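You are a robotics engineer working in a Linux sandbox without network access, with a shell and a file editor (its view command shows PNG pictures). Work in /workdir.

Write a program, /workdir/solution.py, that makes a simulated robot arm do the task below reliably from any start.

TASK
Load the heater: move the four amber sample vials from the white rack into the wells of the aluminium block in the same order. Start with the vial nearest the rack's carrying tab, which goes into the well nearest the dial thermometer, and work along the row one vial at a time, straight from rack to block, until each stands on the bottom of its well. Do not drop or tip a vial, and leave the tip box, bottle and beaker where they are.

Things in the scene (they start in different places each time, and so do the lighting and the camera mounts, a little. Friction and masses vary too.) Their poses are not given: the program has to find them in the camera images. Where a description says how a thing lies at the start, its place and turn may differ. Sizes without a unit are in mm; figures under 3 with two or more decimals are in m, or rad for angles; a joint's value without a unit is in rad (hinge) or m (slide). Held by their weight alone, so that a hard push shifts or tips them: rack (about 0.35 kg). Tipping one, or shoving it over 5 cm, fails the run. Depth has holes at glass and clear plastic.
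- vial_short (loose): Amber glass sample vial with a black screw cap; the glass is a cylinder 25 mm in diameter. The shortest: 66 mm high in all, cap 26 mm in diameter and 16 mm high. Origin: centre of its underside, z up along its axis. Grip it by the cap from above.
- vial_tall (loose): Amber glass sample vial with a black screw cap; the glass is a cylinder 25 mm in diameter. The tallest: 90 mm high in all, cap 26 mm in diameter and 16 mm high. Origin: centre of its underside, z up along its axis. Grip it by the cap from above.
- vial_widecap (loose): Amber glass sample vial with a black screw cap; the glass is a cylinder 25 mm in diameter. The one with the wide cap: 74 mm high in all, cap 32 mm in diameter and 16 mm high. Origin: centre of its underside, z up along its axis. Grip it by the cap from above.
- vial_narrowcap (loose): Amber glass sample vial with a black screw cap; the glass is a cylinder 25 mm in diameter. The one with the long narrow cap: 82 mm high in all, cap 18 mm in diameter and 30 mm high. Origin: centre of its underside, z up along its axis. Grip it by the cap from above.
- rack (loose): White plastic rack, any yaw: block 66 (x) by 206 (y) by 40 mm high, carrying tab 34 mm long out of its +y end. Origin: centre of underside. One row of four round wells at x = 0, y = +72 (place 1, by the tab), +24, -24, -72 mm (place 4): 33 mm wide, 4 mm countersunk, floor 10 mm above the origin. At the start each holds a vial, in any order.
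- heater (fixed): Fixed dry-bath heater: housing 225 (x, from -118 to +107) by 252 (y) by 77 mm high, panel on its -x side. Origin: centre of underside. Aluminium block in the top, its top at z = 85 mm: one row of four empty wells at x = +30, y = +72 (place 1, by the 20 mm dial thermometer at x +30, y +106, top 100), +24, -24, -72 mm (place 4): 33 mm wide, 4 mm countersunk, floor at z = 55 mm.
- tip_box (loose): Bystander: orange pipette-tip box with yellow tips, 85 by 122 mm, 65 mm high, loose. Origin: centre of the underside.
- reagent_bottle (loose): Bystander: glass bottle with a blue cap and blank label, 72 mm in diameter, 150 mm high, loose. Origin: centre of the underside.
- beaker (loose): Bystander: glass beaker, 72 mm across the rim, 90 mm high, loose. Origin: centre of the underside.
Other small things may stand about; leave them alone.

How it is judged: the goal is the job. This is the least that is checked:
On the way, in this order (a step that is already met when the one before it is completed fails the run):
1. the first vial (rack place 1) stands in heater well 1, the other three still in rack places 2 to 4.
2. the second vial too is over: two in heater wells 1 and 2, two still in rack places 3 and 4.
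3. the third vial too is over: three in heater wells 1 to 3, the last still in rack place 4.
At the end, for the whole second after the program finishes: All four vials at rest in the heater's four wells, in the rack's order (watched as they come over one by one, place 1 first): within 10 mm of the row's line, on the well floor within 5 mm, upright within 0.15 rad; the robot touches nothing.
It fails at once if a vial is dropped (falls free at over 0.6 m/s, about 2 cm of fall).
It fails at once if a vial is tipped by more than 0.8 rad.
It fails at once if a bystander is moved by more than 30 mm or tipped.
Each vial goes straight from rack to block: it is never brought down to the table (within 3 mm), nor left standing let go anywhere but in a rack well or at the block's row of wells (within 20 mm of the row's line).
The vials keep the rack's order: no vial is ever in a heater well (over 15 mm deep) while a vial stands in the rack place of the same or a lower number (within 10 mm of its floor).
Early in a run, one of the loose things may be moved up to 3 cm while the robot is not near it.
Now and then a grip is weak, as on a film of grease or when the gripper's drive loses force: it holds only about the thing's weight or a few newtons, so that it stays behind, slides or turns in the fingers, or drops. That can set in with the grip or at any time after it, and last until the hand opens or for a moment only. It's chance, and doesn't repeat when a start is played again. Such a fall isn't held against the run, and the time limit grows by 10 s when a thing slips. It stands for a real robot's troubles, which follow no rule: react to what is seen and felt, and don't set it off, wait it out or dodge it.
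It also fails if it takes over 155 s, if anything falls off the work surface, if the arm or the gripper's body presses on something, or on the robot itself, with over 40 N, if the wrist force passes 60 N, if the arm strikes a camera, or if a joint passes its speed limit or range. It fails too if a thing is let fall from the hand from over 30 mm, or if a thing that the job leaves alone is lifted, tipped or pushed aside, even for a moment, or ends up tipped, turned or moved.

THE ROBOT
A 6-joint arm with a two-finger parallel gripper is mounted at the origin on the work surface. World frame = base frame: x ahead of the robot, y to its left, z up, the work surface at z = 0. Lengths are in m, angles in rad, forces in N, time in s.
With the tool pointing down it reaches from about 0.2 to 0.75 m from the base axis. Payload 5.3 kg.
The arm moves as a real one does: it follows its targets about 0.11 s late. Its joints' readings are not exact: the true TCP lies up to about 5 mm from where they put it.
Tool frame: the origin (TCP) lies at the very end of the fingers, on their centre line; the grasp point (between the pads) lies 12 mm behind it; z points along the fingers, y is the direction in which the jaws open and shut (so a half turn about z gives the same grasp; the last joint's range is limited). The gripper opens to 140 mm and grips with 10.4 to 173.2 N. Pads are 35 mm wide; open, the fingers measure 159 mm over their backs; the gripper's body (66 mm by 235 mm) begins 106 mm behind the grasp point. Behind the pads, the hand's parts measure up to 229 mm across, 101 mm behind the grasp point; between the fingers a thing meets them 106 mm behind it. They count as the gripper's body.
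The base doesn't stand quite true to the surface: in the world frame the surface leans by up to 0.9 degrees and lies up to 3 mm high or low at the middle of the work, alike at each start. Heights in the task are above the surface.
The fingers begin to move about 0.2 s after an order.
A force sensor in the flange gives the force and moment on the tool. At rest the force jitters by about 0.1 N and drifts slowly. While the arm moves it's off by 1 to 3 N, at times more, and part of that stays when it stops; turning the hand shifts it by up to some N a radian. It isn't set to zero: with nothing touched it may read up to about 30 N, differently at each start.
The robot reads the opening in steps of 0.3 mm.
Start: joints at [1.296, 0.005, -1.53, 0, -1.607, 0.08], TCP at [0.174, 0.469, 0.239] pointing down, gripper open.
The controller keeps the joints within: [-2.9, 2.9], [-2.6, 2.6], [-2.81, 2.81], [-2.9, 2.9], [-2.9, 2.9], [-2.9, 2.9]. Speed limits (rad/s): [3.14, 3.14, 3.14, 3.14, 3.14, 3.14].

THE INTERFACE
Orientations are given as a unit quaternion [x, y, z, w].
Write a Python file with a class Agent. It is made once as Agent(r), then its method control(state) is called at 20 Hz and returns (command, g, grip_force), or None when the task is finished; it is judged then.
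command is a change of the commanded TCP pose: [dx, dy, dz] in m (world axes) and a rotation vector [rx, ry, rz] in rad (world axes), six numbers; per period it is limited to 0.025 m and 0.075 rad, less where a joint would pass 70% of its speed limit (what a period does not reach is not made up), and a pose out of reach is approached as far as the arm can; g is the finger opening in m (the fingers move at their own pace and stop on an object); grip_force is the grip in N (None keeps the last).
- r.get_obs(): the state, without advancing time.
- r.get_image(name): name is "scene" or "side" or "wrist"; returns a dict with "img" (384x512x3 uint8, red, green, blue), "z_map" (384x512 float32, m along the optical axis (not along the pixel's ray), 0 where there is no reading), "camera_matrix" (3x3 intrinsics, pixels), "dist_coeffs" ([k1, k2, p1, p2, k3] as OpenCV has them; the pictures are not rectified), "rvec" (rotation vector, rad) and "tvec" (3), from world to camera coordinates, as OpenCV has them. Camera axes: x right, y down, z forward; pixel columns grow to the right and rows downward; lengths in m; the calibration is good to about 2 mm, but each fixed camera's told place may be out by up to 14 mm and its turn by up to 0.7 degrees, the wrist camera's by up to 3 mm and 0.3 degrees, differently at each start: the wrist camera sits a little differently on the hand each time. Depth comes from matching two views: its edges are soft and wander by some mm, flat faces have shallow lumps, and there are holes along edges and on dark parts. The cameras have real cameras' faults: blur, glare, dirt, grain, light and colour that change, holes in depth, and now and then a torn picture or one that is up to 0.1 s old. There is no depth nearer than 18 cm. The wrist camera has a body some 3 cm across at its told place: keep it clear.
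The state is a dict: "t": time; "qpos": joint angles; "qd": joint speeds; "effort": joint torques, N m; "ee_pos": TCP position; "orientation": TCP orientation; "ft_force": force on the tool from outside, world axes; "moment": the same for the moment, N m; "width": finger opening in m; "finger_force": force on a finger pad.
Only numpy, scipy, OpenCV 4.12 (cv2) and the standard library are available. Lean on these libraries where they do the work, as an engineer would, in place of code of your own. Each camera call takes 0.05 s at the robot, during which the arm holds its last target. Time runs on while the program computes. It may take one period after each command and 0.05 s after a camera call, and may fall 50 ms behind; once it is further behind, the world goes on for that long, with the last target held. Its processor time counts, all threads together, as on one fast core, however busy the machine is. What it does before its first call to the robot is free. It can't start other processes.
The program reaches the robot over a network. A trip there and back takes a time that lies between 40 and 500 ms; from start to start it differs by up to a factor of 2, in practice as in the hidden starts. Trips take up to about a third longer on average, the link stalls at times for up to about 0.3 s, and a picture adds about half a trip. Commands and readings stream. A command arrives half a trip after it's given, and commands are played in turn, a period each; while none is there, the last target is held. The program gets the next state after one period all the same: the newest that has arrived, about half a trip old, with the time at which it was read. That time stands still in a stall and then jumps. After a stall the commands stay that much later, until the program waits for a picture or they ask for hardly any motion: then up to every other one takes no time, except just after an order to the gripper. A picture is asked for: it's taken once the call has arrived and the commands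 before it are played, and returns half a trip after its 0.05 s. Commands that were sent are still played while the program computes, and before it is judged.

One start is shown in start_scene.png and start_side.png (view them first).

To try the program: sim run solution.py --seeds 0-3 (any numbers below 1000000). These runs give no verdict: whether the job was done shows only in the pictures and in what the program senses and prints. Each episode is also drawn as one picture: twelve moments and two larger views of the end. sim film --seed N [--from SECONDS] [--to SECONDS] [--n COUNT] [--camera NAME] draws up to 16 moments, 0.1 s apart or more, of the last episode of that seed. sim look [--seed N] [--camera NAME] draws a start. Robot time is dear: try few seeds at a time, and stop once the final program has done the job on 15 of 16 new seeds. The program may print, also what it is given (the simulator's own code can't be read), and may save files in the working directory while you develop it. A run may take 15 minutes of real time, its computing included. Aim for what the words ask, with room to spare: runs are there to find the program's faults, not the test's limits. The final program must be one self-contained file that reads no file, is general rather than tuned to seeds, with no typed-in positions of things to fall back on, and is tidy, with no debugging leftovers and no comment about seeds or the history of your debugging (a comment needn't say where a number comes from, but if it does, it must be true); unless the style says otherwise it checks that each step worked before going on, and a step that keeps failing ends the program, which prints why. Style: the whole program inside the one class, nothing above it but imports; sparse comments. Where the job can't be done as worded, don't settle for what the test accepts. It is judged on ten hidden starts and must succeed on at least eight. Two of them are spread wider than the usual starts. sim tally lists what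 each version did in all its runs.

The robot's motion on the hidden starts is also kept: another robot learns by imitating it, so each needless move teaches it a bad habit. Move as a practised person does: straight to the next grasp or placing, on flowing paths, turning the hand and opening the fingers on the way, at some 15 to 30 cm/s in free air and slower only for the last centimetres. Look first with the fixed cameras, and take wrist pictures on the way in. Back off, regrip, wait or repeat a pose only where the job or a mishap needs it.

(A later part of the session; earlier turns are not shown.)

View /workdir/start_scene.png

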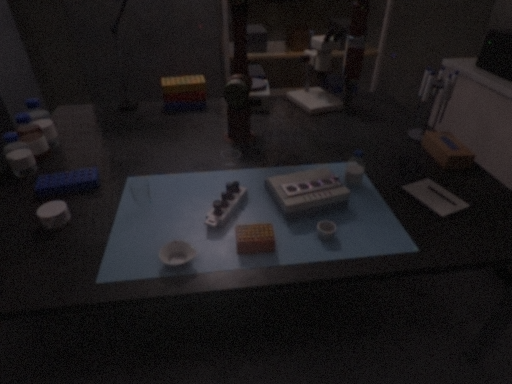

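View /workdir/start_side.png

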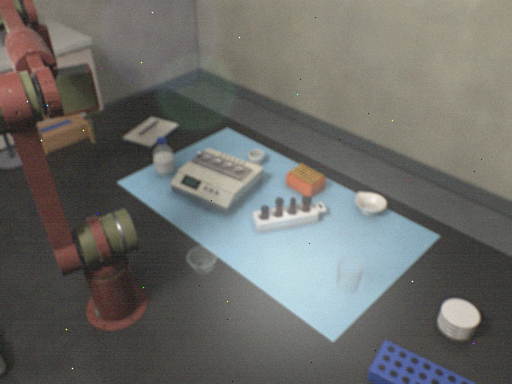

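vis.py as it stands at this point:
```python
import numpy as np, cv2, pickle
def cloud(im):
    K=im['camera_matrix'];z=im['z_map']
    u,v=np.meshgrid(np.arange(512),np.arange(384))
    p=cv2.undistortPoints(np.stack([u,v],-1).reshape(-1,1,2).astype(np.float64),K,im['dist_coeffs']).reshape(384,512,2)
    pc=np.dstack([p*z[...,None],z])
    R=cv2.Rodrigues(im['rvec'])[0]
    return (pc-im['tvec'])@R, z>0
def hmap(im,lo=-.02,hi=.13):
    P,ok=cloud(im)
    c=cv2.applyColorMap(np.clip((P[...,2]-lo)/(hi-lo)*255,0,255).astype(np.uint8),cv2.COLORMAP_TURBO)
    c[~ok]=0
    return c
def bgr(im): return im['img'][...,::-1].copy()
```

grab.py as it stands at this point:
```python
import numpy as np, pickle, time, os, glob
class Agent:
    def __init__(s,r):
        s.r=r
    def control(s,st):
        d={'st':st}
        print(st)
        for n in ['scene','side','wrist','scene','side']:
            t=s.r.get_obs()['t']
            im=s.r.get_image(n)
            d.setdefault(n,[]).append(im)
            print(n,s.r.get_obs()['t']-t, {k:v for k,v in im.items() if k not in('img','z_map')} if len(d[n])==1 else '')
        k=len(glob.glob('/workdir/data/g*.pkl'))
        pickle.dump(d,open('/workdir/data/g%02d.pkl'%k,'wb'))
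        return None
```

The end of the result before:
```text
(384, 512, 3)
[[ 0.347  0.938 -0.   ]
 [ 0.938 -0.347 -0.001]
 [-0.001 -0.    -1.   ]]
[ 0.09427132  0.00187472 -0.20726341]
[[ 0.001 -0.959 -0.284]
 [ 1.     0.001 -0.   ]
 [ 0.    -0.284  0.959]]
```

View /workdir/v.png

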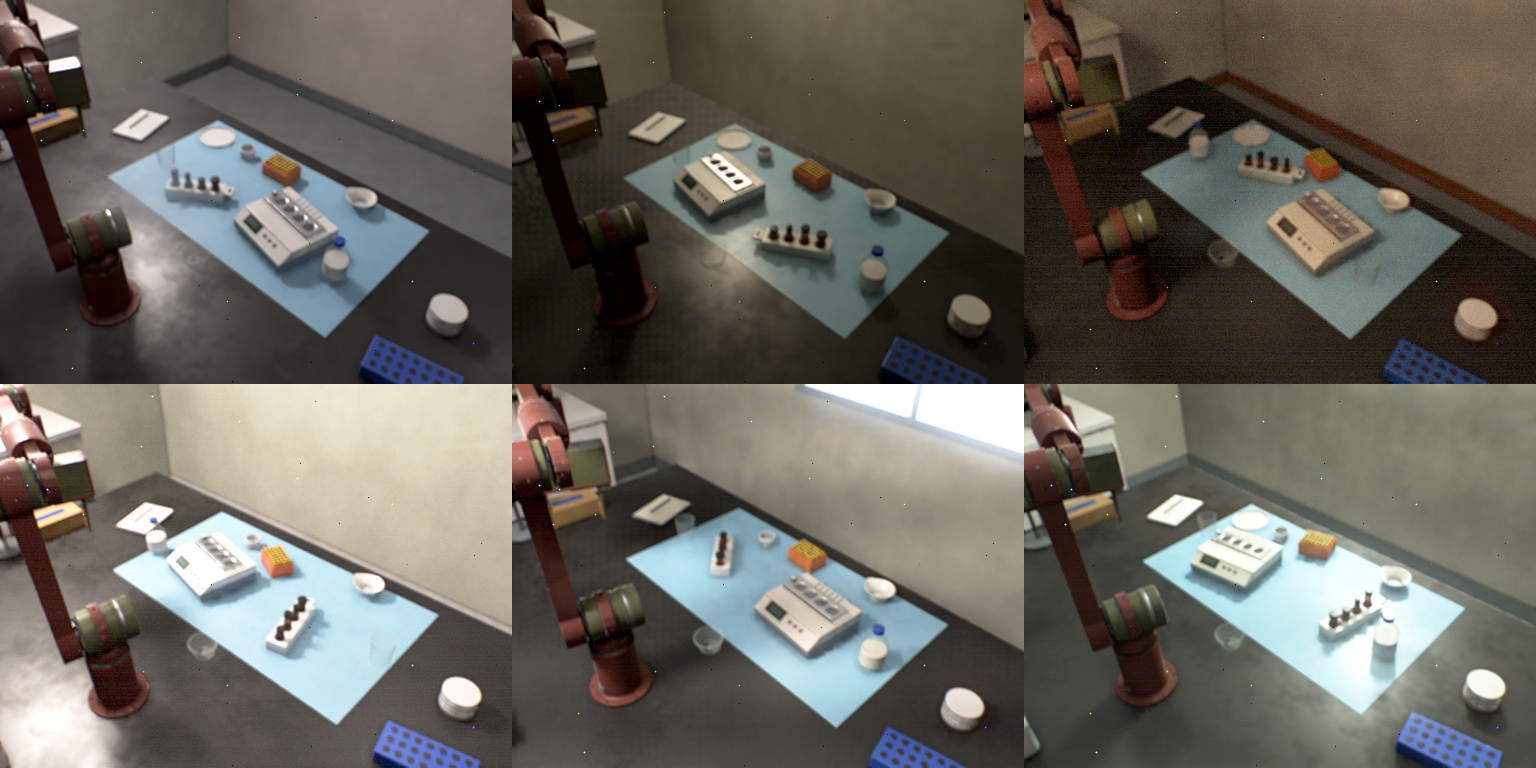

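```bash
cd /workdir; sed -i 's/        print(st)//; s/^            print(n.*//; s/,.scene.,.side.\]/]/' grab.py; sim run grab.py --seeds 2-7 | grep -v peaks; cat > top.py <<'E'
from vis import *
import glob
rows=[]
for f in sorted(glob.glob('data/g*.pkl'))[:6]:
  d=pickle.load(open(f,'rb'));col=[]
  for n in ['scene','side']:
    im=d[n][0];P,ok=cloud(im)
    r=np.hypot(P[...,0],P[...,1]);m=ok&(r>.2)&(r<.8)&(P[...,0]>0.1)&(abs(P[...,2])<.2)
    Q=P[m];A=np.c_[Q[:,:2],np.ones(len(Q))];c=np.array([0,0,np.median(Q[:,2])])
    for t in(.03,.02,.01,.006,.006):
      k=abs(Q[:,2]-A@c)<t;c=np.linalg.lstsq(A[k],Q[k,2],rcond=None)[0]
    h=Q[:,2]-A@c;print(f,n,c.round(4),h[k].std())
    g=np.full((200,300),-1.);i=((Q[:,0]-.05)/.004).astype(int);j=((Q[:,1]+.6)/.004).astype(int)
    k=(i>=0)&(i<200)&(j>=0)&(j<300);np.maximum.at(g,(i[k],j[k]),h[k])
    v=cv2.applyColorMap(np.clip((g+.02)/.15*255,0,255).astype(np.uint8),cv2.COLORMAP_TURBO);v[g<-.5]=0
    col.append(cv2.resize(v,None,fx=1.6,fy=1.6,interpolation=0))
  rows.append(np.hstack(col))
cv2.imwrite('v.png',np.hstack([np.vstack(rows[:3]),np.vstack(rows[3:])]))
E
python3 top.py
```

View /workdir/v.png

```text
seed 2: ran (2.17 s)
seed 3: ran (2.05 s)
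seed 4: ran (2.13 s)
seed 5: ran (1.96 s)
seed 6: ran (2.04 s)
seed 7: ran (1.92 s)
6 run
data/g00.pkl scene [ 0.0032  0.0184 -0.0066] 0.0026049810260916854
data/g00.pkl side [-0.0027  0.01   -0.0115] 0.0027596135111290013
data/g01.pkl scene [-0.0062  0.0211  0.0245] 0.002632873200988261
data/g01.pkl side [-0.0068  0.0181 -0.0074] 0.0027482258868850432
data/g02.pkl scene [-0.005   0.0075  0.008 ] 0.002607317975149836
data/g02.pkl side [0.0043 0.0183 0.0098] 0.0027556261970738557
data/g03.pkl scene [-0.0043  0.0122  0.0155] 0.0026113239885687863
data/g03.pkl side [-0.0046  0.0187 -0.0015] 0.0027731583008734177
data/g04.pkl scene [ 0.0047  0.0081 -0.0102] 0.002603927090365279
data/g04.pkl side [ 0.0057  0.002  -0.009 ] 0.0027807629364726416
data/g05.pkl scene [ 0.0034  0.0232 -0.0081] 0.002639727020471307
data/g05.pkl side [0.0111 0.0178 0.0053] 0.0027873679872014185
```

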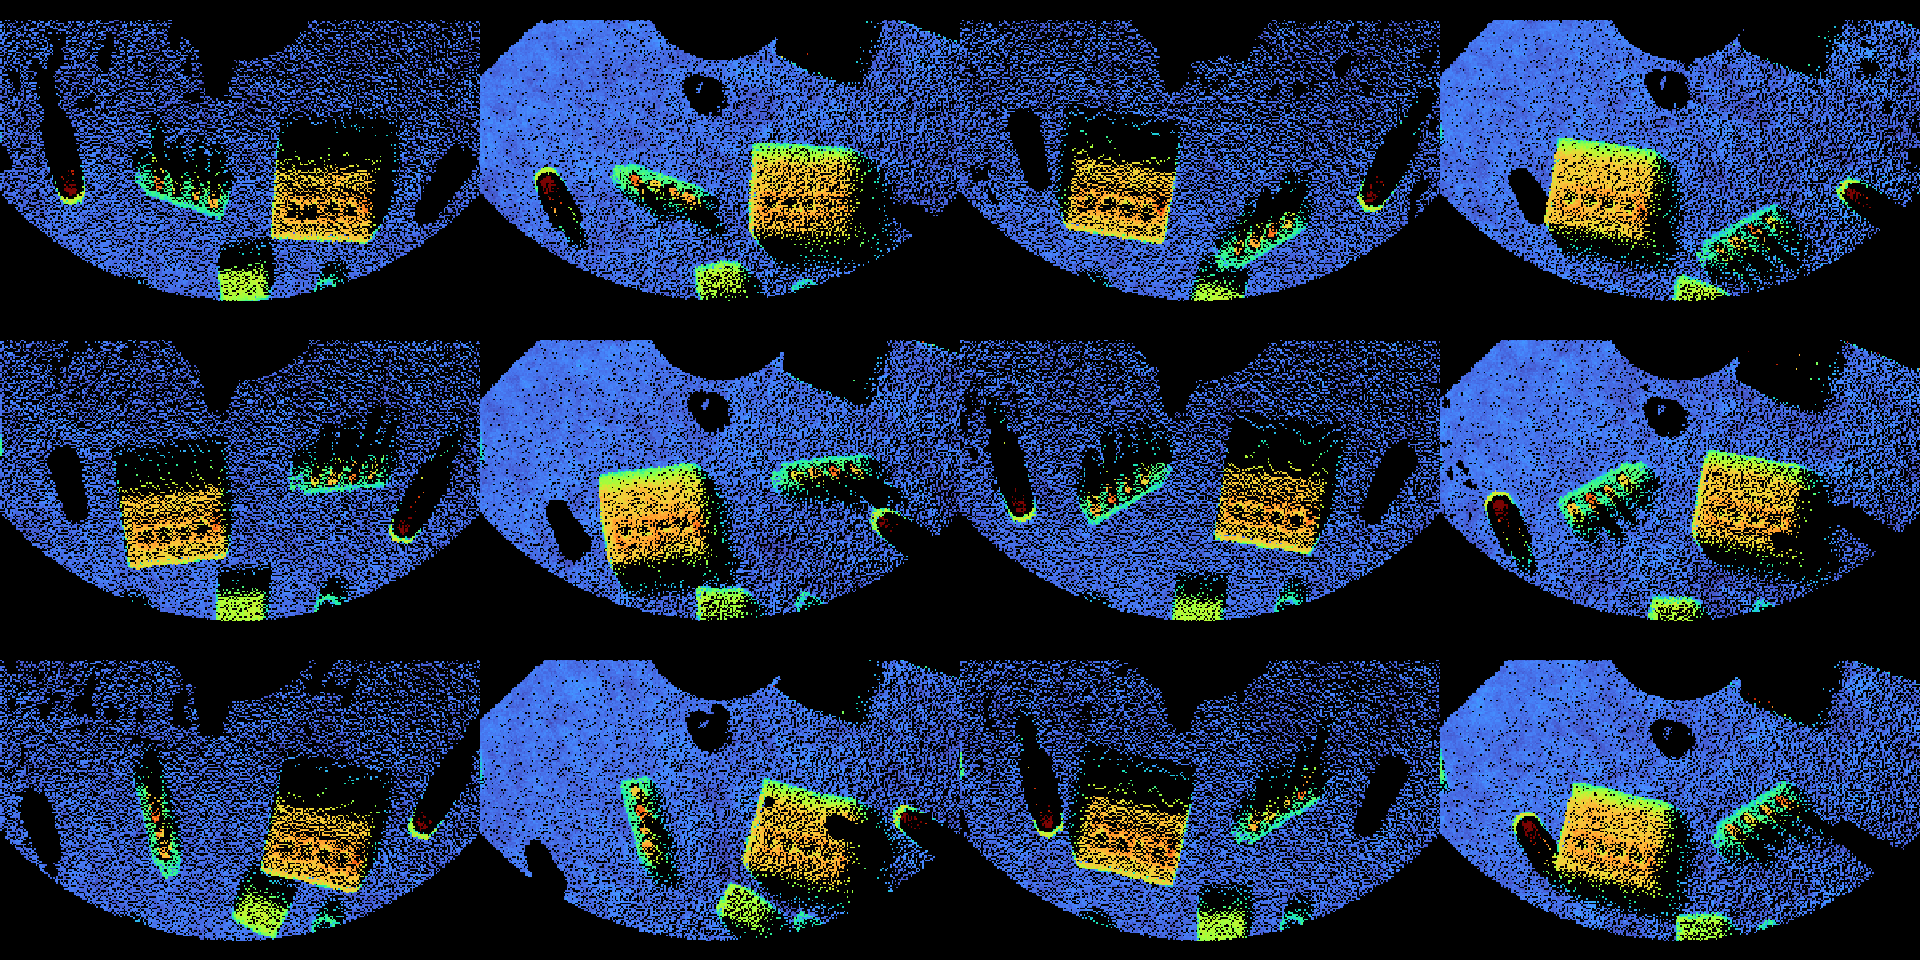

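```bash
cd /workdir; cat > coarse.py <<'E'
import numpy as np, cv2
from vis import cloud
def level(im):
    P,ok=cloud(im)
    r=np.hypot(P[...,0],P[...,1]);m=ok&(r>.18)&(r<.9)&(P[...,0]>0.0)&(abs(P[...,2])<.22)
    Q=P[m];A=np.c_[Q[:,:2],np.ones(len(Q))];c=np.array([0,0,np.median(Q[:,2])])
    for t in(.03,.02,.01,.006,.006):
      k=abs(Q[:,2]-A@c)<t;c=np.linalg.lstsq(A[k],Q[k,2],rcond=None)[0]
    Q[:,2]-=A@c
    return Q
C=.006
def search(Q,kern,yaws):
    n=300
    ij=np.floor((Q[:,:2]+[0,.9])/C).astype(int)
    def layer(lo,hi):
        g=np.zeros((n//2+1,n+1),np.float32);k=(Q[:,2]>lo)&(Q[:,2]<hi);g[ij[k,0],ij[k,1]]=1;return g
    best=(-1e9,)
    u,v=np.mgrid[-30:31,-30:31]*C
    L={}
    for a in yaws:
        x=np.cos(a)*u+np.sin(a)*v;y=-np.sin(a)*u+np.cos(a)*v
        s=0
        for band,k in kern(x,y):
            if band not in L:L[band]=layer(*band)
            s=s+cv2.filter2D(L[band],-1,k.astype(np.float32),borderType=0)
        i,j=np.unravel_index(s.argmax(),s.shape)
        if s[i,j]>best[0]:best=(s[i,j],(i+.5)*C,(j+.5)*C-.9,a)
    return best
def rack(x,y):
    body=(abs(x)<.036)&(abs(y)<.12);ring=(abs(x)<.07)&(abs(y)<.15)&~((abs(x)<.045)&(abs(y)<.13))
    caps=(abs(x)<.015)&(abs(y)<.1)
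    return [((-.02,.012),-1.*body),((.025,.05),1.*body-ring),((.06,.11),2.*caps-2*ring-2*(body&(abs(x)>.024)))]
def heater(x,y):
    body=(abs(x)<.1125)&(abs(y)<.126);ring=(abs(x)<.14)&(abs(y)<.155)&~body
    return [((-.02,.012),-1.*body),((.055,.1),1.*body-ring)]
def find(ims):
    Q=np.vstack([level(i) for i in ims])
    return search(Q,rack,np.radians(np.arange(0,180,5))),search(Q,heater,np.radians(np.arange(-90,90,5)))
if __name__=='__main__':
    import glob,pickle,time
    for f in sorted(glob.glob('data/g*.pkl')):
        d=pickle.load(open(f,'rb'))
        for ims in([d['scene'][0]],[d['side'][0]],[d['scene'][0],d['side'][0]]):
            t=time.process_time();r=find(ims);print(f,np.round(r[0],3),np.round(r[1],3),round(time.process_time()-t,2))
E
python3 coarse.py
cat > grab2.py <<'E'
import numpy as np, pickle, glob, cv2
from scipy.spatial.transform import Rotation as Ro
E
sed -n '/^def cloud/,/return (pc/p' vis.py >> grab2.py; sed -n '/^def level/,/return search/p' coarse.py >> grab2.py; cat >> grab2.py <<'E'
class Agent:
    def __init__(s,r):
        s.r=r;s.g=s.run();s.d=[]
    def control(s,st):
        s.st=st
        return next(s.g,None)
    def go(s,p,yaw,g,T):
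        n=int(T*20);u=np.linspace(0,1,n+1);u=u*u*(3-2*u);dp=np.array(p)-s.p;dy=yaw-s.yaw
        for k in np.diff(u): yield np.r_[dp*k,0,0,dy*k],g,20
        s.p=np.array(p);s.yaw=yaw
        for k in range(5): yield np.zeros(6),g,20
    def pic(s,tag):
        im=s.r.get_image('wrist');st=s.r.get_obs();s.d.append((tag,im,st));print(tag,(st['ee_pos']-s.p).round(4),st['qpos'].round(2),st['width'],st['ft_force'].round(1))
    def run(s):
        s.p=s.st['ee_pos'].copy();T=Ro.from_quat(s.st['orientation']).as_matrix();s.yaw=np.arctan2(T[1,0],T[0,0])
        R,H=find([s.r.get_image('scene'),s.r.get_image('side')]);print(R,H)
        y=R[3]+np.pi/2;y=(y-.6+np.pi/2)%np.pi-np.pi/2+.6;e=np.array([np.cos(y),np.sin(y)])
        c=np.array(R[1:3])
        yield from s.go([*c,.24],y,.06,2.5);s.pic('r0')
        yield from s.go([*(c+.072*e),.15],y,.05,1);s.pic('r1')
        yield from s.go([*(c-.072*e),.15],y,.05,1);s.pic('r2')
        yield from s.go([*(c-.072*e),.2],y,.026,.6)
        y=H[3]+np.pi/2;e=np.array([np.cos(y),np.sin(y)]);c=np.array(H[1:3])+.035*np.array([np.cos(H[3]),np.sin(H[3])])
        yield from s.go([*(c+.072*e),.19],y,.026,2);s.pic('h1')
        yield from s.go([*(c-.072*e),.19],y,.0,1);s.pic('h2')
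        k=len(glob.glob('/workdir/data/w*.pkl'))
        pickle.dump((R,H,s.d),open('/workdir/data/w%02d.pkl'%k,'wb'))
E
sim run grab2.py --seeds 0-2
```

```text
data/g00.pkl [ 2.600e+02  5.190e-01 -1.470e-01  2.793e+00] [ 8.62e+02  5.37e-01  2.13e-01 -8.70e-02] 3.65
data/g00.pkl [ 3.220e+02  5.250e-01 -1.470e-01  2.793e+00] [ 1.134e+03  5.370e-01  2.070e-01 -8.700e-02] 3.68
data/g00.pkl [ 4.140e+02  5.250e-01 -1.470e-01  2.793e+00] [ 1.232e+03  5.370e-01  2.130e-01 -8.700e-02] 3.69
data/g01.pkl [ 2.76e+02  3.63e-01 -7.17e-01  1.75e-01] [ 9.66e+02  5.43e-01 -1.71e-01  1.75e-01] 3.64
data/g01.pkl [315.      0.375  -0.717   0.436] [ 1.303e+03  5.430e-01 -1.650e-01  8.700e-02] 4.08
data/g01.pkl [3.68e+02 4.35e-01 2.55e-01 8.70e-02] [ 1.307e+03  5.430e-01 -1.650e-01  8.700e-02] 3.76
data/g02.pkl [ 2.680e+02  5.130e-01 -2.010e-01  1.833e+00] [ 9.35e+02  5.49e-01  1.95e-01 -1.75e-01] 3.62
data/g02.pkl [ 3.370e+02  5.130e-01 -1.830e-01  1.833e+00] [ 1.012e+03  5.430e-01  2.010e-01 -2.620e-01] 3.62
data/g02.pkl [ 3.770e+02  5.130e-01 -1.950e-01  1.745e+00] [ 1.178e+03  5.430e-01  2.010e-01 -2.620e-01] 3.65
data/g03.pkl [3.09e+02 6.39e-01 1.53e-01 5.24e-01] [ 9.46e+02  5.31e-01 -2.01e-01 -1.75e-01] 3.52
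data/g03.pkl [304.      0.375  -0.717   0.436] [ 1.279e+03  5.310e-01 -2.010e-01 -1.750e-01] 3.6
data/g03.pkl [3.46e+02 6.39e-01 1.59e-01 5.24e-01] [ 1.259e+03  5.310e-01 -2.010e-01 -1.750e-01] 3.61
data/g04.pkl [ 2.54e+02  3.75e-01 -7.35e-01  1.75e-01] [ 9.12e+02  5.07e-01  1.77e-01 -1.75e-01] 3.59
data/g04.pkl [ 3.24e+02  4.83e-01 -1.89e-01  4.36e-01] [ 1.132e+03  5.130e-01  1.710e-01 -1.750e-01] 4.27
data/g04.pkl [ 2.82e+02  4.77e-01 -1.89e-01  5.24e-01] [ 1.158e+03  5.070e-01  1.710e-01 -1.750e-01] 3.93
data/g05.pkl [ 2.48e+02  3.63e-01 -7.17e-01  1.75e-01] [ 9.20e+02  5.31e-01 -1.71e-01 -1.75e-01] 3.71
data/g05.pkl [320.      0.387  -0.705   0.436] [ 1.27e+03  5.49e-01 -1.71e-01 -2.62e-01] 3.79
data/g05.pkl [2.18e+02 4.83e-01 1.95e-01 5.24e-01] [ 1.071e+03  5.430e-01 -1.710e-01 -2.620e-01] 3.72
data/g06.pkl [ 3.540e+02  5.670e-01 -2.610e-01  1.396e+00] [9.02e+02 5.31e-01 2.19e-01 1.75e-01] 3.7
data/g06.pkl [ 3.350e+02  5.850e-01 -2.550e-01  1.484e+00] [1.108e+03 5.310e-01 2.190e-01 1.750e-01] 4.04
data/g06.pkl [ 4.000e+02  5.790e-01 -2.610e-01  1.396e+00] [1.237e+03 5.310e-01 2.250e-01 1.750e-01] 4.05
data/g07.pkl [2.690e+02 5.850e-01 2.550e-01 2.356e+00] [ 9.97e+02  5.67e-01 -1.89e-01 -8.70e-02] 3.71
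data/g07.pkl [3.000e+02 5.970e-01 2.670e-01 2.356e+00] [ 1.291e+03  5.730e-01 -1.770e-01 -8.700e-02] 3.96
data/g07.pkl [4.040e+02 5.910e-01 2.610e-01 2.356e+00] [ 1.251e+03  5.670e-01 -1.830e-01 -8.700e-02] 3.67
seed 0: ran (15.3 s, 2.4 s of it while the program computed)
  peaks (forces smoothed over 0.04 s; joint_speed as a share of its limit): {'wrist_N': 1.97, 'joint_speed': 0.22}
  printed:
    (np.float32(368.0), np.float64(0.435), np.float64(0.255), np.float64(0.08726646259971647)) (np.float32(1307.0), np.float64(0.543), np.float64(-0.16500000000000004), np.float64(0.08726646259971647))
    r0 [0.0001 0.0003 0.0004] [ 0.61  0.02 -1.51  0.   -1.61 -1.05] 0.059965000000000004 [  0.2   6.5 -10.9]
    r1 [0.0001 0.0004 0.0005] [ 0.73  0.12 -1.59  0.   -1.43 -0.93] 0.049915 [  0.3   6.1 -10.7]
    r2 [0.0002 0.0004 0.0004] [ 0.48 -0.04 -1.75  0.   -1.43 -1.18] 0.049915 [  0.1   6.7 -10.8]
    h1 [0.0002 0.0004 0.0004] [-0.09  0.21 -1.41  0.   -1.53 -1.75] 0.02613 [ -0.3   7.1 -10.7]
    h2 [ 0.0001 -0.0005  0.0005] [-0.32  0.34 -1.25 -0.   -1.55 -1.97] 0.000335 [  0.3   6.1 -10.6]
seed 1: ran (15.03 s, 2.18 s of it while the program computed)
  peaks (forces smoothed over 0.04 s; joint_speed as a share of its limit): {'wrist_N': 2.21, 'joint_speed': 0.35}
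  printed:
    (np.float32(414.0), np.float64(0.525), np.float64(-0.14700000000000002), np.float64(2.792526803190927)) (np.float32(1232.0), np.float64(0.537), np.float64(0.21299999999999997), np.float64(-0.08726646259971647))
    r0 [-0.      0.0004  0.0005] [-0.2   0.12 -1.41  0.   -1.62 -1.42] 0.059965000000000004 [ 0.5 -6.2 -2.6]
    r1 [0.0002 0.0004 0.0005] [-0.07  0.16 -1.55  0.   -1.44 -1.29] 0.049915 [ 1.5 -6.3 -2.5]
    r2 [-0.0007  0.0008 -0.0007] [-0.33  0.13 -1.58  0.   -1.44 -1.55] 0.049915 [ 0.9 -5.9 -2.7]
    h1 [ 0.0001 -0.0001  0.0007] [ 0.52  0.37 -1.2   0.   -1.57 -0.97] 0.02613 [ 1.9 -5.5 -2.8]
    h2 [ 0.0003 -0.0003  0.0006] [ 0.31  0.22 -1.4  -0.   -1.53 -1.17] 0.000335 [ 2.4 -4.9 -2.3]
seed 2: ran (15.22 s, 2.25 s of it while the program computed)
  peaks (forces smoothed over 0.04 s; joint_speed as a share of its limit): {'wrist_N': 2.15, 'joint_speed': 0.34}
  printed:
    (np.float32(218.0), np.float64(0.483), np.float64(0.19499999999999995), np.float64(0.5235987755982988)) (np.float32(1071.0), np.float64(0.543), np.float64(-0.17100000000000004), np.float64(-0.2617993877991494))
    r0 [-0.      0.0005  0.0005] [ 0.46  0.06 -1.47  0.   -1.61 -1.63] 0.059965000000000004 [-0.4 -0.7 -9.2]
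    r1 [0.0005 0.0007 0.0026] [ 0.6   0.05 -1.65  0.   -1.43 -1.49] 0.049915 [-0.9 -1.  -9.1]
    r2 [0.0011 0.0009 0.0002] [ 0.33  0.11 -1.6   0.   -1.43 -1.77] 0.049915 [ 0.2 -0.9 -9.6]
    h1 [0.0003 0.0004 0.0005] [-0.12  0.28 -1.33  0.   -1.54 -1.43] 0.02613 [ 0.2 -2.2 -9.6]
    h2 [-0.0002 -0.0004  0.0006] [-0.35  0.29 -1.31 -0.   -1.54 -1.66] 0.000335 [-0.  -2.2 -9.3]
seed 0 drawn, picture: /workdir/pics/film_11_0.png
seed 1 drawn, picture: /workdir/pics/film_11_1.png
seed 2 drawn, picture: /workdir/pics/film_11_2.png
3 run
```

```bash
cd /workdir; cat > v2.py <<'E'
from vis import *
import sys
R,H,d=pickle.load(open(sys.argv[1],'rb'))
ims=[x[1] for x in d]
def cr(a): return cv2.resize(a[20:290,106:406],None,fx=1.33,fy=1.33)
cv2.imwrite(sys.argv[2],np.vstack([np.hstack([cr(bgr(i)) for i in ims]),np.hstack([cr(hmap(i,0,.12)) for i in ims])]))
E
for i in 0 1 2; do python3 v2.py data/w0$i.pkl v$i.png; done; python3 -c "
import cv2,numpy as np
cv2.imwrite('v.png',np.vstack([cv2.imread('v%d.png'%i) for i in range(2)]))"
```

View /workdir/v.png

View /workdir/pics/film_11_0.png

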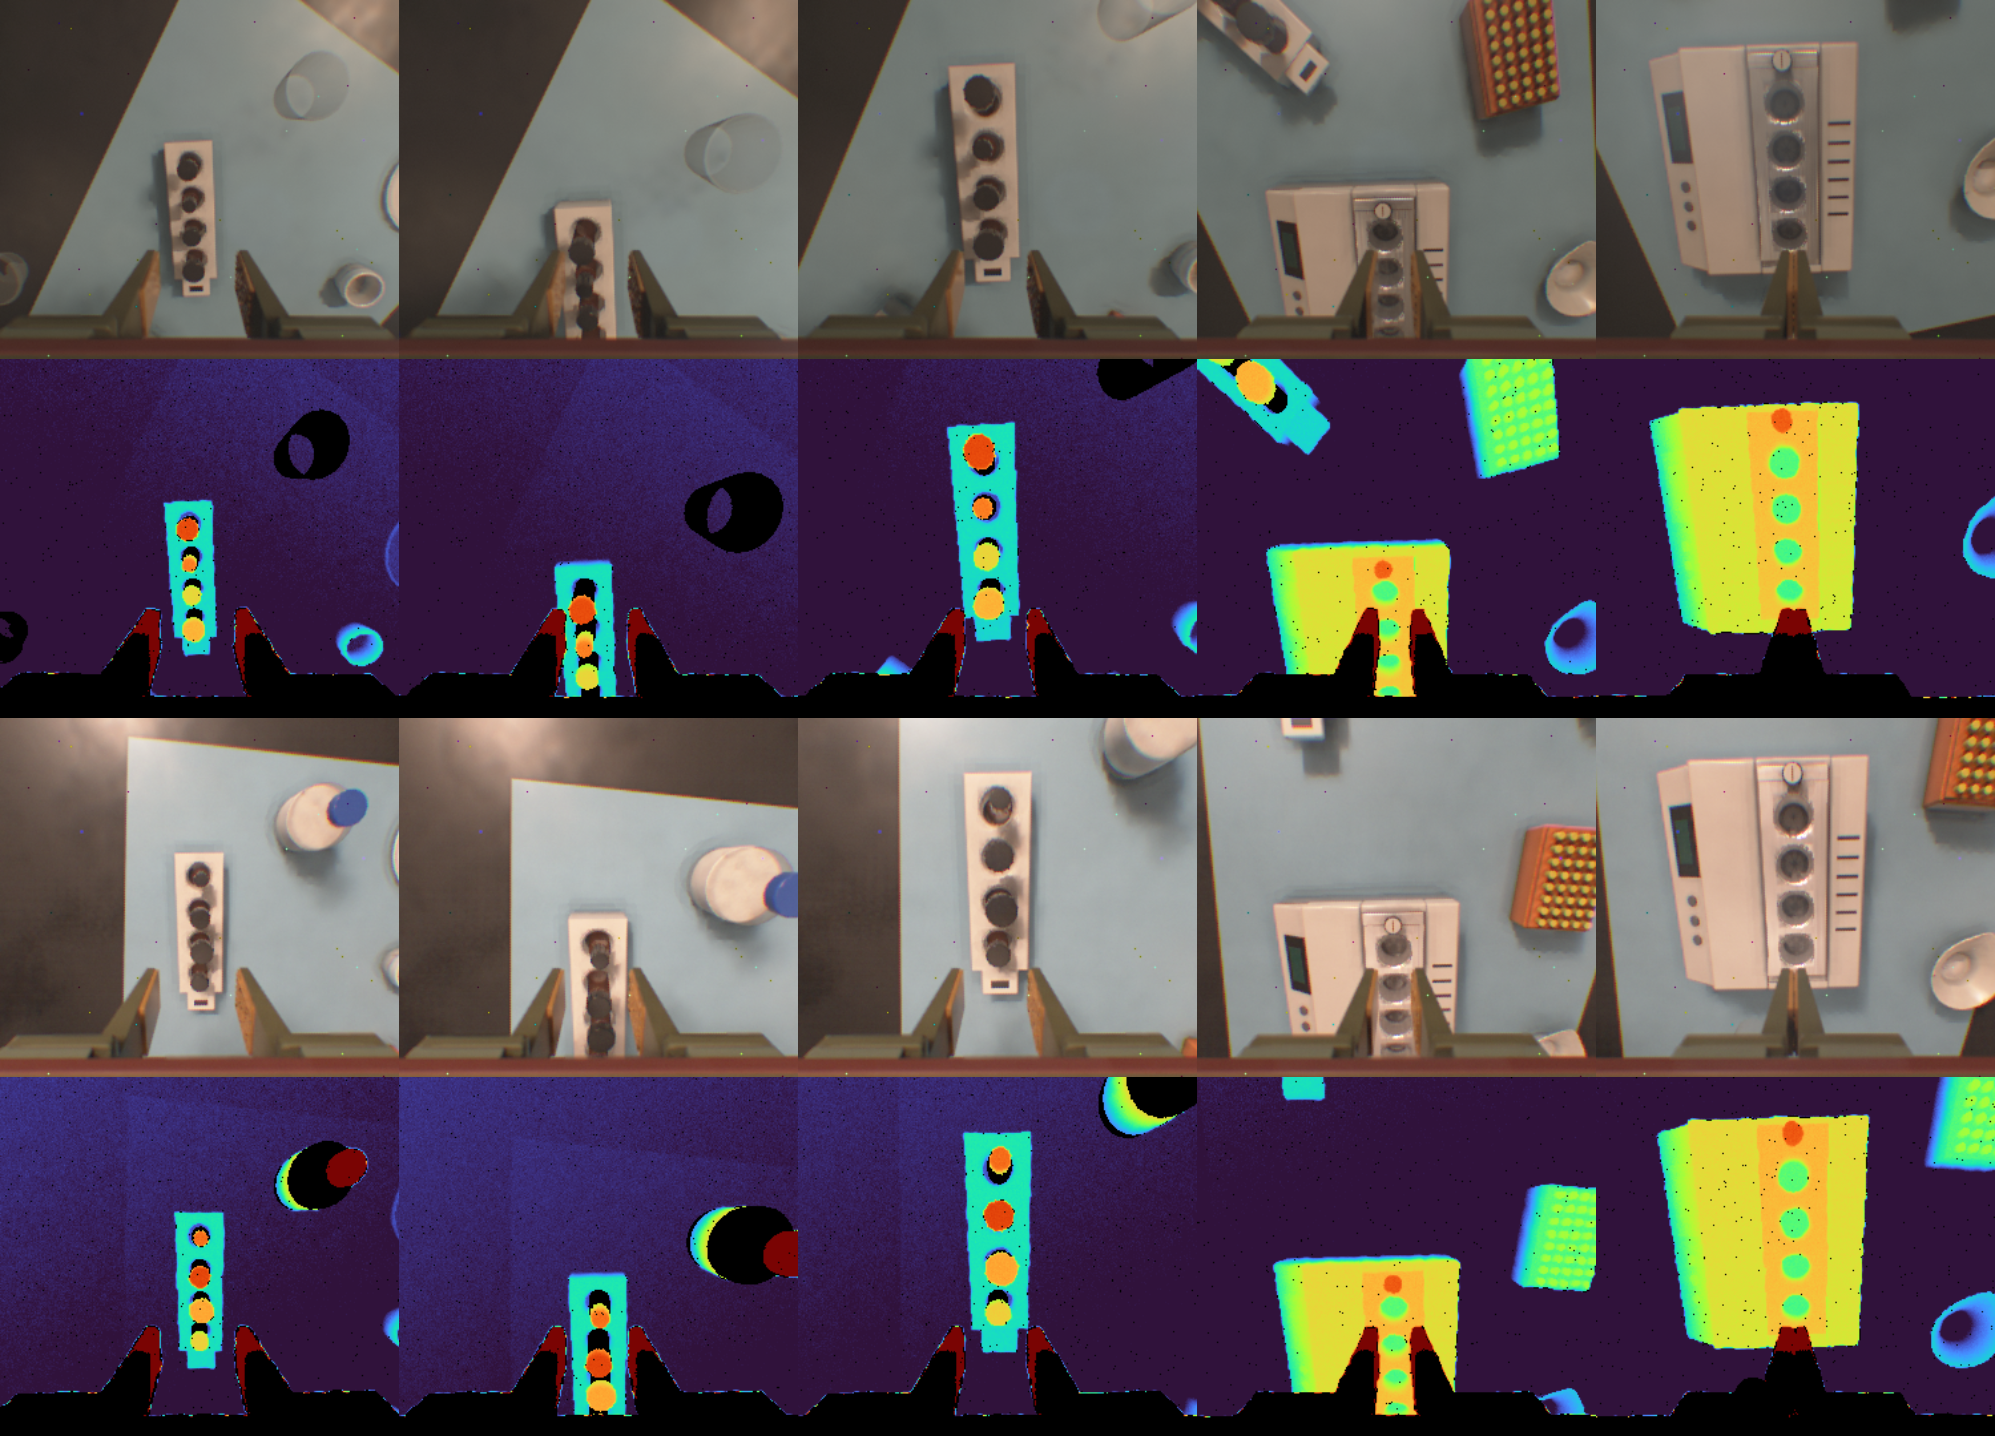

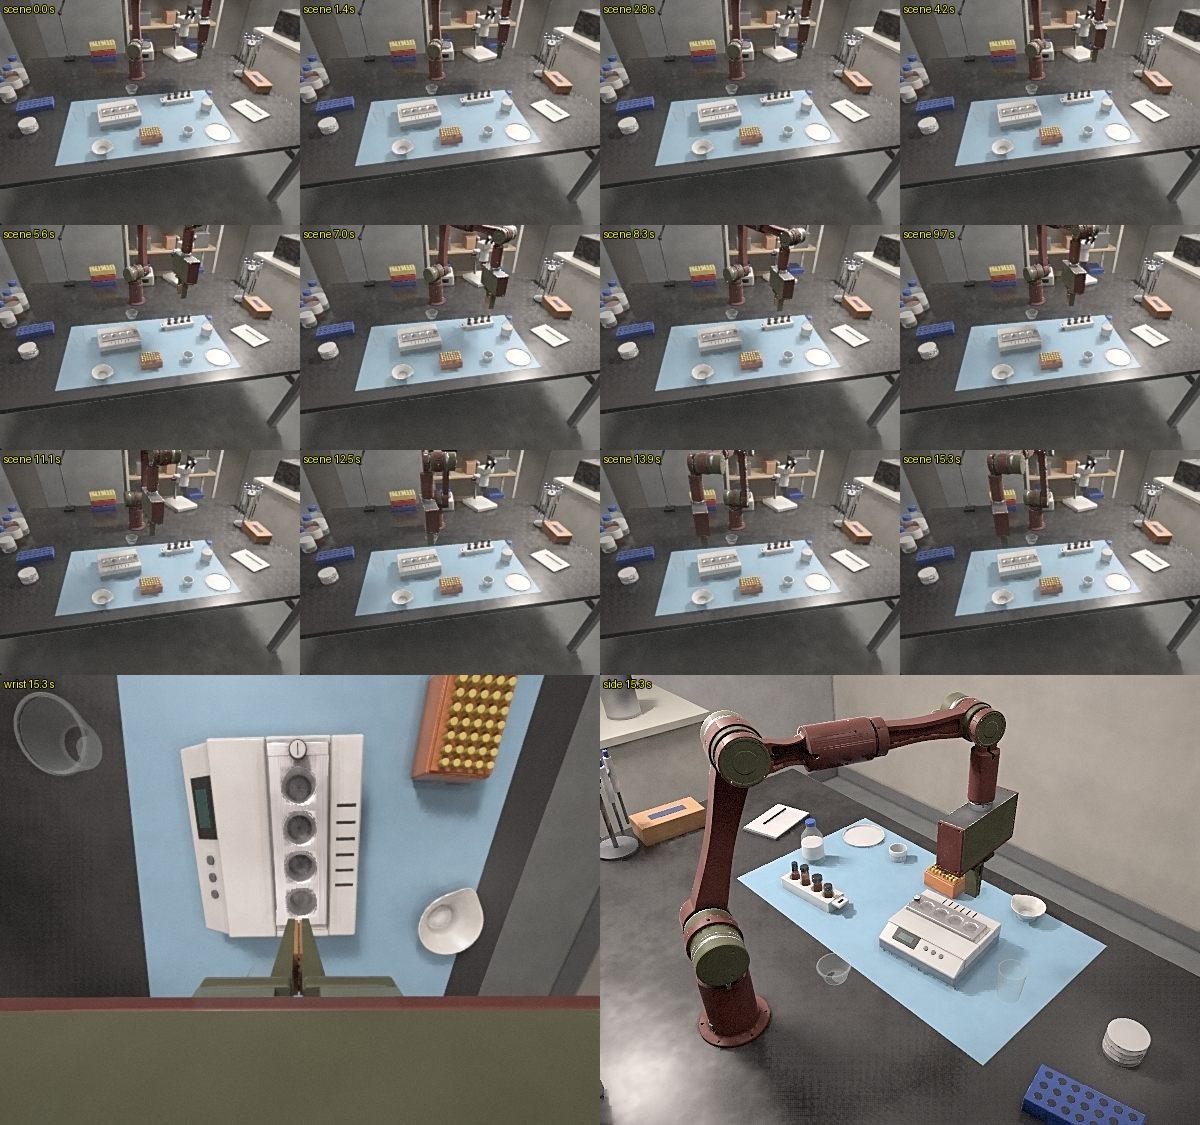

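```bash
cd /workdir; cat > an.py <<'E'
from vis import *
from scipy.spatial.transform import Rotation as Ro
np.set_printoptions(precision=1,suppress=True,linewidth=200)
for f in range(3):
  R,H,d=pickle.load(open('data/w%02d.pkl'%f,'rb'))
  for tag,im,st in d:
    P,ok=cloud(im);T=Ro.from_quat(st['orientation']).as_matrix()
    c0=np.array((R if tag[0]=='r' else H)[1:3])
    m=ok&(np.linalg.norm(P[...,:2]-c0,axis=2)<.25)&(abs(P[...,2])<.03)
    Q=P[m];A=np.c_[Q[:,:2]-c0,np.ones(len(Q))];c=np.array([0,0,np.median(Q[:,2])])
    for t in(.01,.004,.003,.002):
      k=abs(Q[:,2]-A@c)<t;c=np.linalg.lstsq(A[k],Q[k,2],rcond=None)[0]
    h=P[...,2]-(P[...,:2]-c0)@c[:2]-c[2]
    Rc=cv2.Rodrigues(im['rvec'])[0]
    print(f,tag,'plane',c*1000,'sd %.1f'%((Q[:,2]-A@c)[k].std()*1000),'cam',T.T@(-Rc.T@im['tvec']-st['ee_pos'])*1000)
    near=ok&(np.linalg.norm(P[...,:2]-c0,axis=2)<.125)
    if tag[0]=='r':
      print('  top',np.median(h[near&(h>.033)&(h<.047)])*1000)
      m=near&(h>.066)&(h<.11)
    else:
      print('  top',np.median(h[near&(h>.072)&(h<.081)])*1000,np.median(h[near&(h>.081)&(h<.09)])*1000)
      m=near&(h>.045)&(h<.070)
    n,L,s,_=cv2.connectedComponentsWithStats(cv2.morphologyEx(m.astype(np.uint8),cv2.MORPH_OPEN,np.ones((2,2))),connectivity=4)
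    for i in range(1,n):
      if 40<s[i,4]<900:
        k=L==i;z=np.median(h[k]);k&=abs(h-z)<.003;q=P[k];(x,y),r=cv2.minEnclosingCircle((q[:,:2]*1000).astype(np.float32));print('    ',q[:,:2].mean(0)*1000,np.array([x,y,2*r]),'%.1f'%(z*1000),k.sum(),np.array(q[:,:2].std(0)*4000))
    Pt=(P-st['ee_pos'])@T
    for sg in(-1,1):
      k=ok&(abs(Pt[...,0])<.03)&(Pt[...,2]<.01)&(Pt[...,2]>-.025)&(Pt[...,1]*sg>0)&(abs(Pt[...,1])<.06)
      print('   finger',st['width']*500,k.sum(),np.percentile(Pt[k],[3,50,97],axis=0).T.ravel()*1000)
E
python3 an.py
```

```text
0 r0 plane [-0.  15.1 -0.8] sd 0.8 cam [  94.4    1.6 -207.5]
  top 38.869016867583966
     [440.8 244.3] [440.4 244.6  24.9] 99.1 170 [22.9 24.6]
     [464.3 206. ] [464.4 205.7  16.6] 90.6 72 [16.4 16.6]
     [490.4 166.7] [491.1 166.3  24.5] 74.5 123 [23.3 24.5]
     [516.5 125.4] [518.6 124.4  32.2] 82.6 183 [28.4 31.3]
   finger 29.9825 210 [-18.4  10.5  15.9 -45.6 -30.8 -29.5 -24.2 -14.7   5. ]
   finger 29.9825 189 [-16.9  12.5  15.9  29.9  31.4  43.7 -24.4 -14.9   4.5]
0 r1 plane [-0.1 15.2 -1. ] sd 0.8 cam [  94.3    1.9 -207.3]
  top 39.01610089516597
     [439.2 244.8] [439.2 244.   26.3] 98.8 276 [24.3 26.2]
     [463.1 205.7] [463.3 204.3  18.9] 90.0 114 [17.4 18.3]
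     [488.9 165.3] [489.4 164.4  26.1] 75.1 180 [25.4 24.6]
   finger 24.9575 196 [-15.9  12.6  16.  -36.6 -25.7 -24.4 -24.5 -14.5   2.2]
   finger 24.9575 173 [-19.2  12.8  16.4  25.1  27.   40.1 -24.5 -14.7   4.6]
0 r2 plane [ 0.2 15.4 -0.6] sd 0.8 cam [  94.3    1.7 -206.9]
  top 38.809540350383266
     [441.2 243.6] [441.1 243.8  24.7] 99.0 406 [23.7 24.3]
     [465.6 205.6] [465.8 205.6  17.1] 90.9 151 [16.  16.8]
     [491.1 165.6] [491.7 165.   25.6] 75.0 256 [23.5 25.6]
     [516.7 125.3] [516.2 124.4  32.4] 82.8 355 [29.  31.3]
   finger 24.9575 200 [-19.9  11.8  16.  -38.5 -26.2 -24.9 -24.5 -13.6   3.8]
   finger 24.9575 173 [-15.8  13.2  16.2  25.   27.   39.4 -24.5 -14.6   5.1]
0 h1 plane [ 0.2 15.2 -5.8] sd 0.8 cam [  94.3    1.9 -207.3]
  top 75.99572987548004 84.06167926445995
     [588.9 -61.8] [588.9 -61.8  21.7] 68.0 15 [25.6  7.5]
     [552.  -53.5] [553.1 -53.2  42.3] 68.8 22 [42.6 10.2]
     [ 580.6 -120.3] [ 581.2 -119.5   29.2] 54.6 186 [29.4 24.4]
     [ 571.3 -170.1] [ 571.9 -170.1   24.7] 55.1 121 [25.5 20.9]
     [ 558.9 -219.6] [ 558.5 -218.    25.9] 56.7 76 [28.2 17.7]
     [ 546.6 -267.1] [ 546.6 -264.9   24.6] 55.9 65 [25.6 12.3]
   finger 13.065 147 [-16.9  14.7  16.2 -27.9 -15.9 -12.1 -24.6 -15.3   3.5]
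   finger 13.065 113 [-17.3  14.3  16.   13.   16.6  23.  -23.4 -14.8   4. ]
0 h2 plane [ 1.1 15.3 -5.4] sd 0.8 cam [  94.3    1.8 -207.3]
  top 75.98486120091272 84.00727808163418
     [ 583.5 -114.8] [ 583.5 -115.3   32.4] 54.4 372 [32.1 30.9]
     [ 572.5 -163.6] [ 572.5 -163.5   32. ] 54.4 327 [32.4 31.9]
     [ 560.5 -212. ] [ 560.8 -211.7   30.8] 54.5 251 [31.  28.2]
     [ 549.3 -261.2] [ 549.3 -259.8   30.6] 54.8 188 [30.1 24.2]
   finger 0.1675 89 [ 13.1  15.3  16.3  -9.2  -4.5  -0.6 -24.  -14.7   4.8]
   finger 0.1675 106 [  6.5  14.8  15.7   0.3   5.1  12.1 -24.3 -14.1  -0. ]
1 r0 plane [-5.8 12.4  0.8] sd 0.8 cam [  94.2    1.7 -207.4]
  top 38.974388560045696
     [432.8 329.1] [432.9 329.   16.5] 91.2 79 [15.6 16.5]
     [435.3 283. ] [436.2 282.2  25.1] 98.7 154 [22.5 24.6]
     [442.3 233.8] [442.4 233.5  31. ] 83.2 214 [29.8 31.1]
     [444.  186.2] [443.5 184.9  25.5] 74.9 112 [21.4 25.7]
   finger 29.9825 199 [-14.9  12.8  16.2 -41.8 -30.5 -29.  -24.6 -15.1   4.2]
   finger 29.9825 184 [-17.6  12.5  16.5  30.2  32.1  42.8 -24.2 -15.7   7.6]
1 r1 plane [-5.9 12.8  0.7] sd 0.8 cam [  94.3    1.9 -207.3]
  top 39.04693450052539
     [432.3 329.2] [432.  328.8  18.1] 90.2 126 [17.1 17.6]
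     [435.3 282.9] [435.  282.   25.7] 99.1 248 [24.3 26.5]
     [442.1 234.4] [442.  233.3  31.8] 83.2 315 [30.7 32.5]
   finger 24.9575 192 [-17.4  13.2  16.3 -40.9 -26.  -24.  -24.5 -13.8   3.2]
   finger 24.9575 174 [-16.5  12.7  16.8  25.6  27.4  44.4 -24.1 -15.    4.7]
1 r2 plane [-5.5 12.5  1.1] sd 0.8 cam [  94.3    1.9 -207.1]
  top 38.99461528395997
     [433.2 327.7] [433.1 328.3  17.1] 91.0 187 [15.6 17.1]
     [436.2 282.2] [436.3 282.2  24.1] 99.1 344 [23.9 23.1]
     [443.1 233.8] [443.5 233.   30.8] 83.2 423 [29.6 30.1]
     [444.3 185.9] [444.8 185.   25.5] 75.1 230 [24.5 24.2]
   finger 24.9575 175 [-17.4  14.   16.2 -37.3 -26.6 -23.9 -24.5 -15.3   4.2]
   finger 24.9575 166 [-19.8  13.2  16.7  25.4  27.2  39.8 -24.5 -15.4   3.5]
1 h1 plane [-6.3 14.1 -4.4] sd 0.8 cam [  94.3    1.8 -207.3]
  top 76.17027770590276 84.0896255260944
     [527.6 -45.9] [529.7 -45.5  53.7] 68.5 26 [63.9  7.7]
     [ 571.7 -100. ] [ 572.1 -100.4   30.9] 54.7 204 [31. 25.]
     [ 576.8 -149.9] [ 576.3 -149.3   28.1] 55.3 135 [28.9 19.8]
     [ 583.6 -200.9] [ 582.3 -197.9   29.1] 56.9 72 [31.6 18.8]
     [ 589.5 -251.3] [ 588.4 -247.2   26.7] 58.1 36 [30.  12.9]
   finger 13.065 143 [-19.8  14.8  16.2 -27.6 -15.4 -12.2 -23.7 -15.3   5.2]
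   finger 13.065 126 [-22.8  14.8  16.5  13.3  16.3  23.9 -24.8 -13.8   2.9]
1 h2 plane [-5.5 14.3 -4.4] sd 0.8 cam [  94.2    2.  -207.2]
  top 76.11903001601772 84.06254821249296
     [571.5 -93.2] [571.6 -93.4  32. ] 54.3 376 [31.7 30.9]
     [ 577.8 -142.9] [ 578.  -143.1   32.3] 54.5 322 [30.7 32.1]
     [ 583. -193.] [ 583.1 -192.3   30.7] 54.4 254 [31.3 27.5]
     [ 588.3 -243.5] [ 587.9 -243.4   31.2] 54.7 201 [30.7 25.1]
   finger 0.1675 91 [  7.7  15.7  16.5 -10.6  -4.9  -0.4 -24.7 -14.8   7.3]
   finger 0.1675 99 [  8.3  15.4  16.5   0.6   5.5  12.5 -24.6 -14.6   6.6]
2 r0 plane [-3.3 15.  -4.9] sd 0.8 cam [  94.2    1.5 -207.5]
  top 38.72712427619446
     [543.2 -66.7] [543.6 -65.   29.7] 83.0 192 [28.1 26.7]
     [ 529.2 -108.2] [ 529.1 -108.7   17.4] 90.5 75 [15.8 17.5]
     [ 512.6 -153.4] [ 512.4 -153.9   23.8] 74.9 119 [23.4 23.2]
     [ 499.1 -200.6] [ 498.8 -202.6   25.6] 98.4 115 [24.6 25.7]
   finger 29.9825 190 [-18.9   9.3  16.5 -43.  -33.5 -32.2 -24.3 -15.    4.1]
   finger 29.9825 160 [-17.7  13.6  16.8  27.   28.8  37.6 -24.2 -14.4   5.7]
2 r1 plane [-3.8 14.8 -4.8] sd 0.8 cam [  94.3    1.9 -207.3]
  top 38.91928499720415
     [543.  -64.2] [543.  -64.3  31.9] 83.1 321 [31.6 31.5]
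     [ 528.7 -108. ] [ 527.7 -108.8   17.6] 90.3 104 [15.6 18. ]
     [ 512.3 -153. ] [ 511.6 -154.2   26. ] 75.0 147 [23.8 26.5]
   finger 24.9575 213 [-16.6  12.2  16.7 -44.4 -28.1 -27.1 -24.2 -14.1   6.9]
   finger 24.9575 150 [-19.5  14.8  16.9  23.   25.2  36.  -24.6 -14.7   5.2]
2 r2 plane [-2.8 15.  -4.6] sd 0.8 cam [  94.3    2.  -206.9]
  top 38.83027500558285
     [544.  -65.6] [543.7 -65.6  31.5] 83.3 589 [30.1 30.1]
     [ 528.9 -109.6] [ 529.  -110.2   17. ] 91.2 158 [17.5 15.7]
     [ 511.5 -155.1] [ 511.6 -154.7   24. ] 75.1 229 [22.7 23.5]
     [ 497.9 -202.1] [ 498.3 -203.3   25.8] 98.7 202 [25.4 26.5]
   finger 24.9575 199 [-18.1  13.2  16.7 -39.1 -28.5 -27.  -23.9 -14.3   4.8]
   finger 24.9575 148 [-18.8  14.9  16.9  22.7  25.   35.4 -24.6 -15.1   5.1]
2 h1 plane [-5.1 12.8 -0.6] sd 0.8 cam [  94.     1.7 -207.8]
  top 76.13187037881367 84.22424477402555
     [560.1 278.9] [560.6 279.   30.2] 54.6 202 [30.9 24.2]
     [438.3 228.4] [439.9 232.2 123.1] 63.6 298 [ 14.3 138. ]
     [560.3 228.4] [560.2 228.5  25.4] 55.2 131 [24.2 22.8]
     [557.5 173.8] [556.2 179.2  24.6] 59.1 29 [30.8 16. ]
     [553.8 126. ] [554.1 132.1  27.8] 60.7 28 [34.8 11.8]
   finger 13.065 151 [-17.4  14.9  16.7 -27.1 -17.2 -14.8 -24.3 -15.3   6.5]
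   finger 13.065 127 [-14.6  15.   16.4  10.4  14.1  21.8 -24.6 -14.    2.5]
2 h2 plane [-4.6 13.3 -0.3] sd 0.8 cam [  94.3    1.9 -207.3]
  top 76.13635836344035 84.16204395820745
     [560.9 284.9] [561.2 285.   31.4] 54.6 341 [30.9 29.5]
     [559.4 234.6] [559.6 235.2  32. ] 54.4 331 [31.4 31.2]
     [558.8 184.5] [556.7 184.9  32.1] 54.6 235 [28.8 28.4]
     [554.1 134.8] [554.9 135.5  30.4] 54.8 204 [30.6 25. ]
   finger 0.1675 114 [ 10.7  16.   17.  -13.2  -6.9  -0.5 -24.5 -14.4   3.1]
   finger 0.1675 71 [  7.9  16.3  17.1   0.4   4.2   9.3 -23.9 -12.8   5. ]
```

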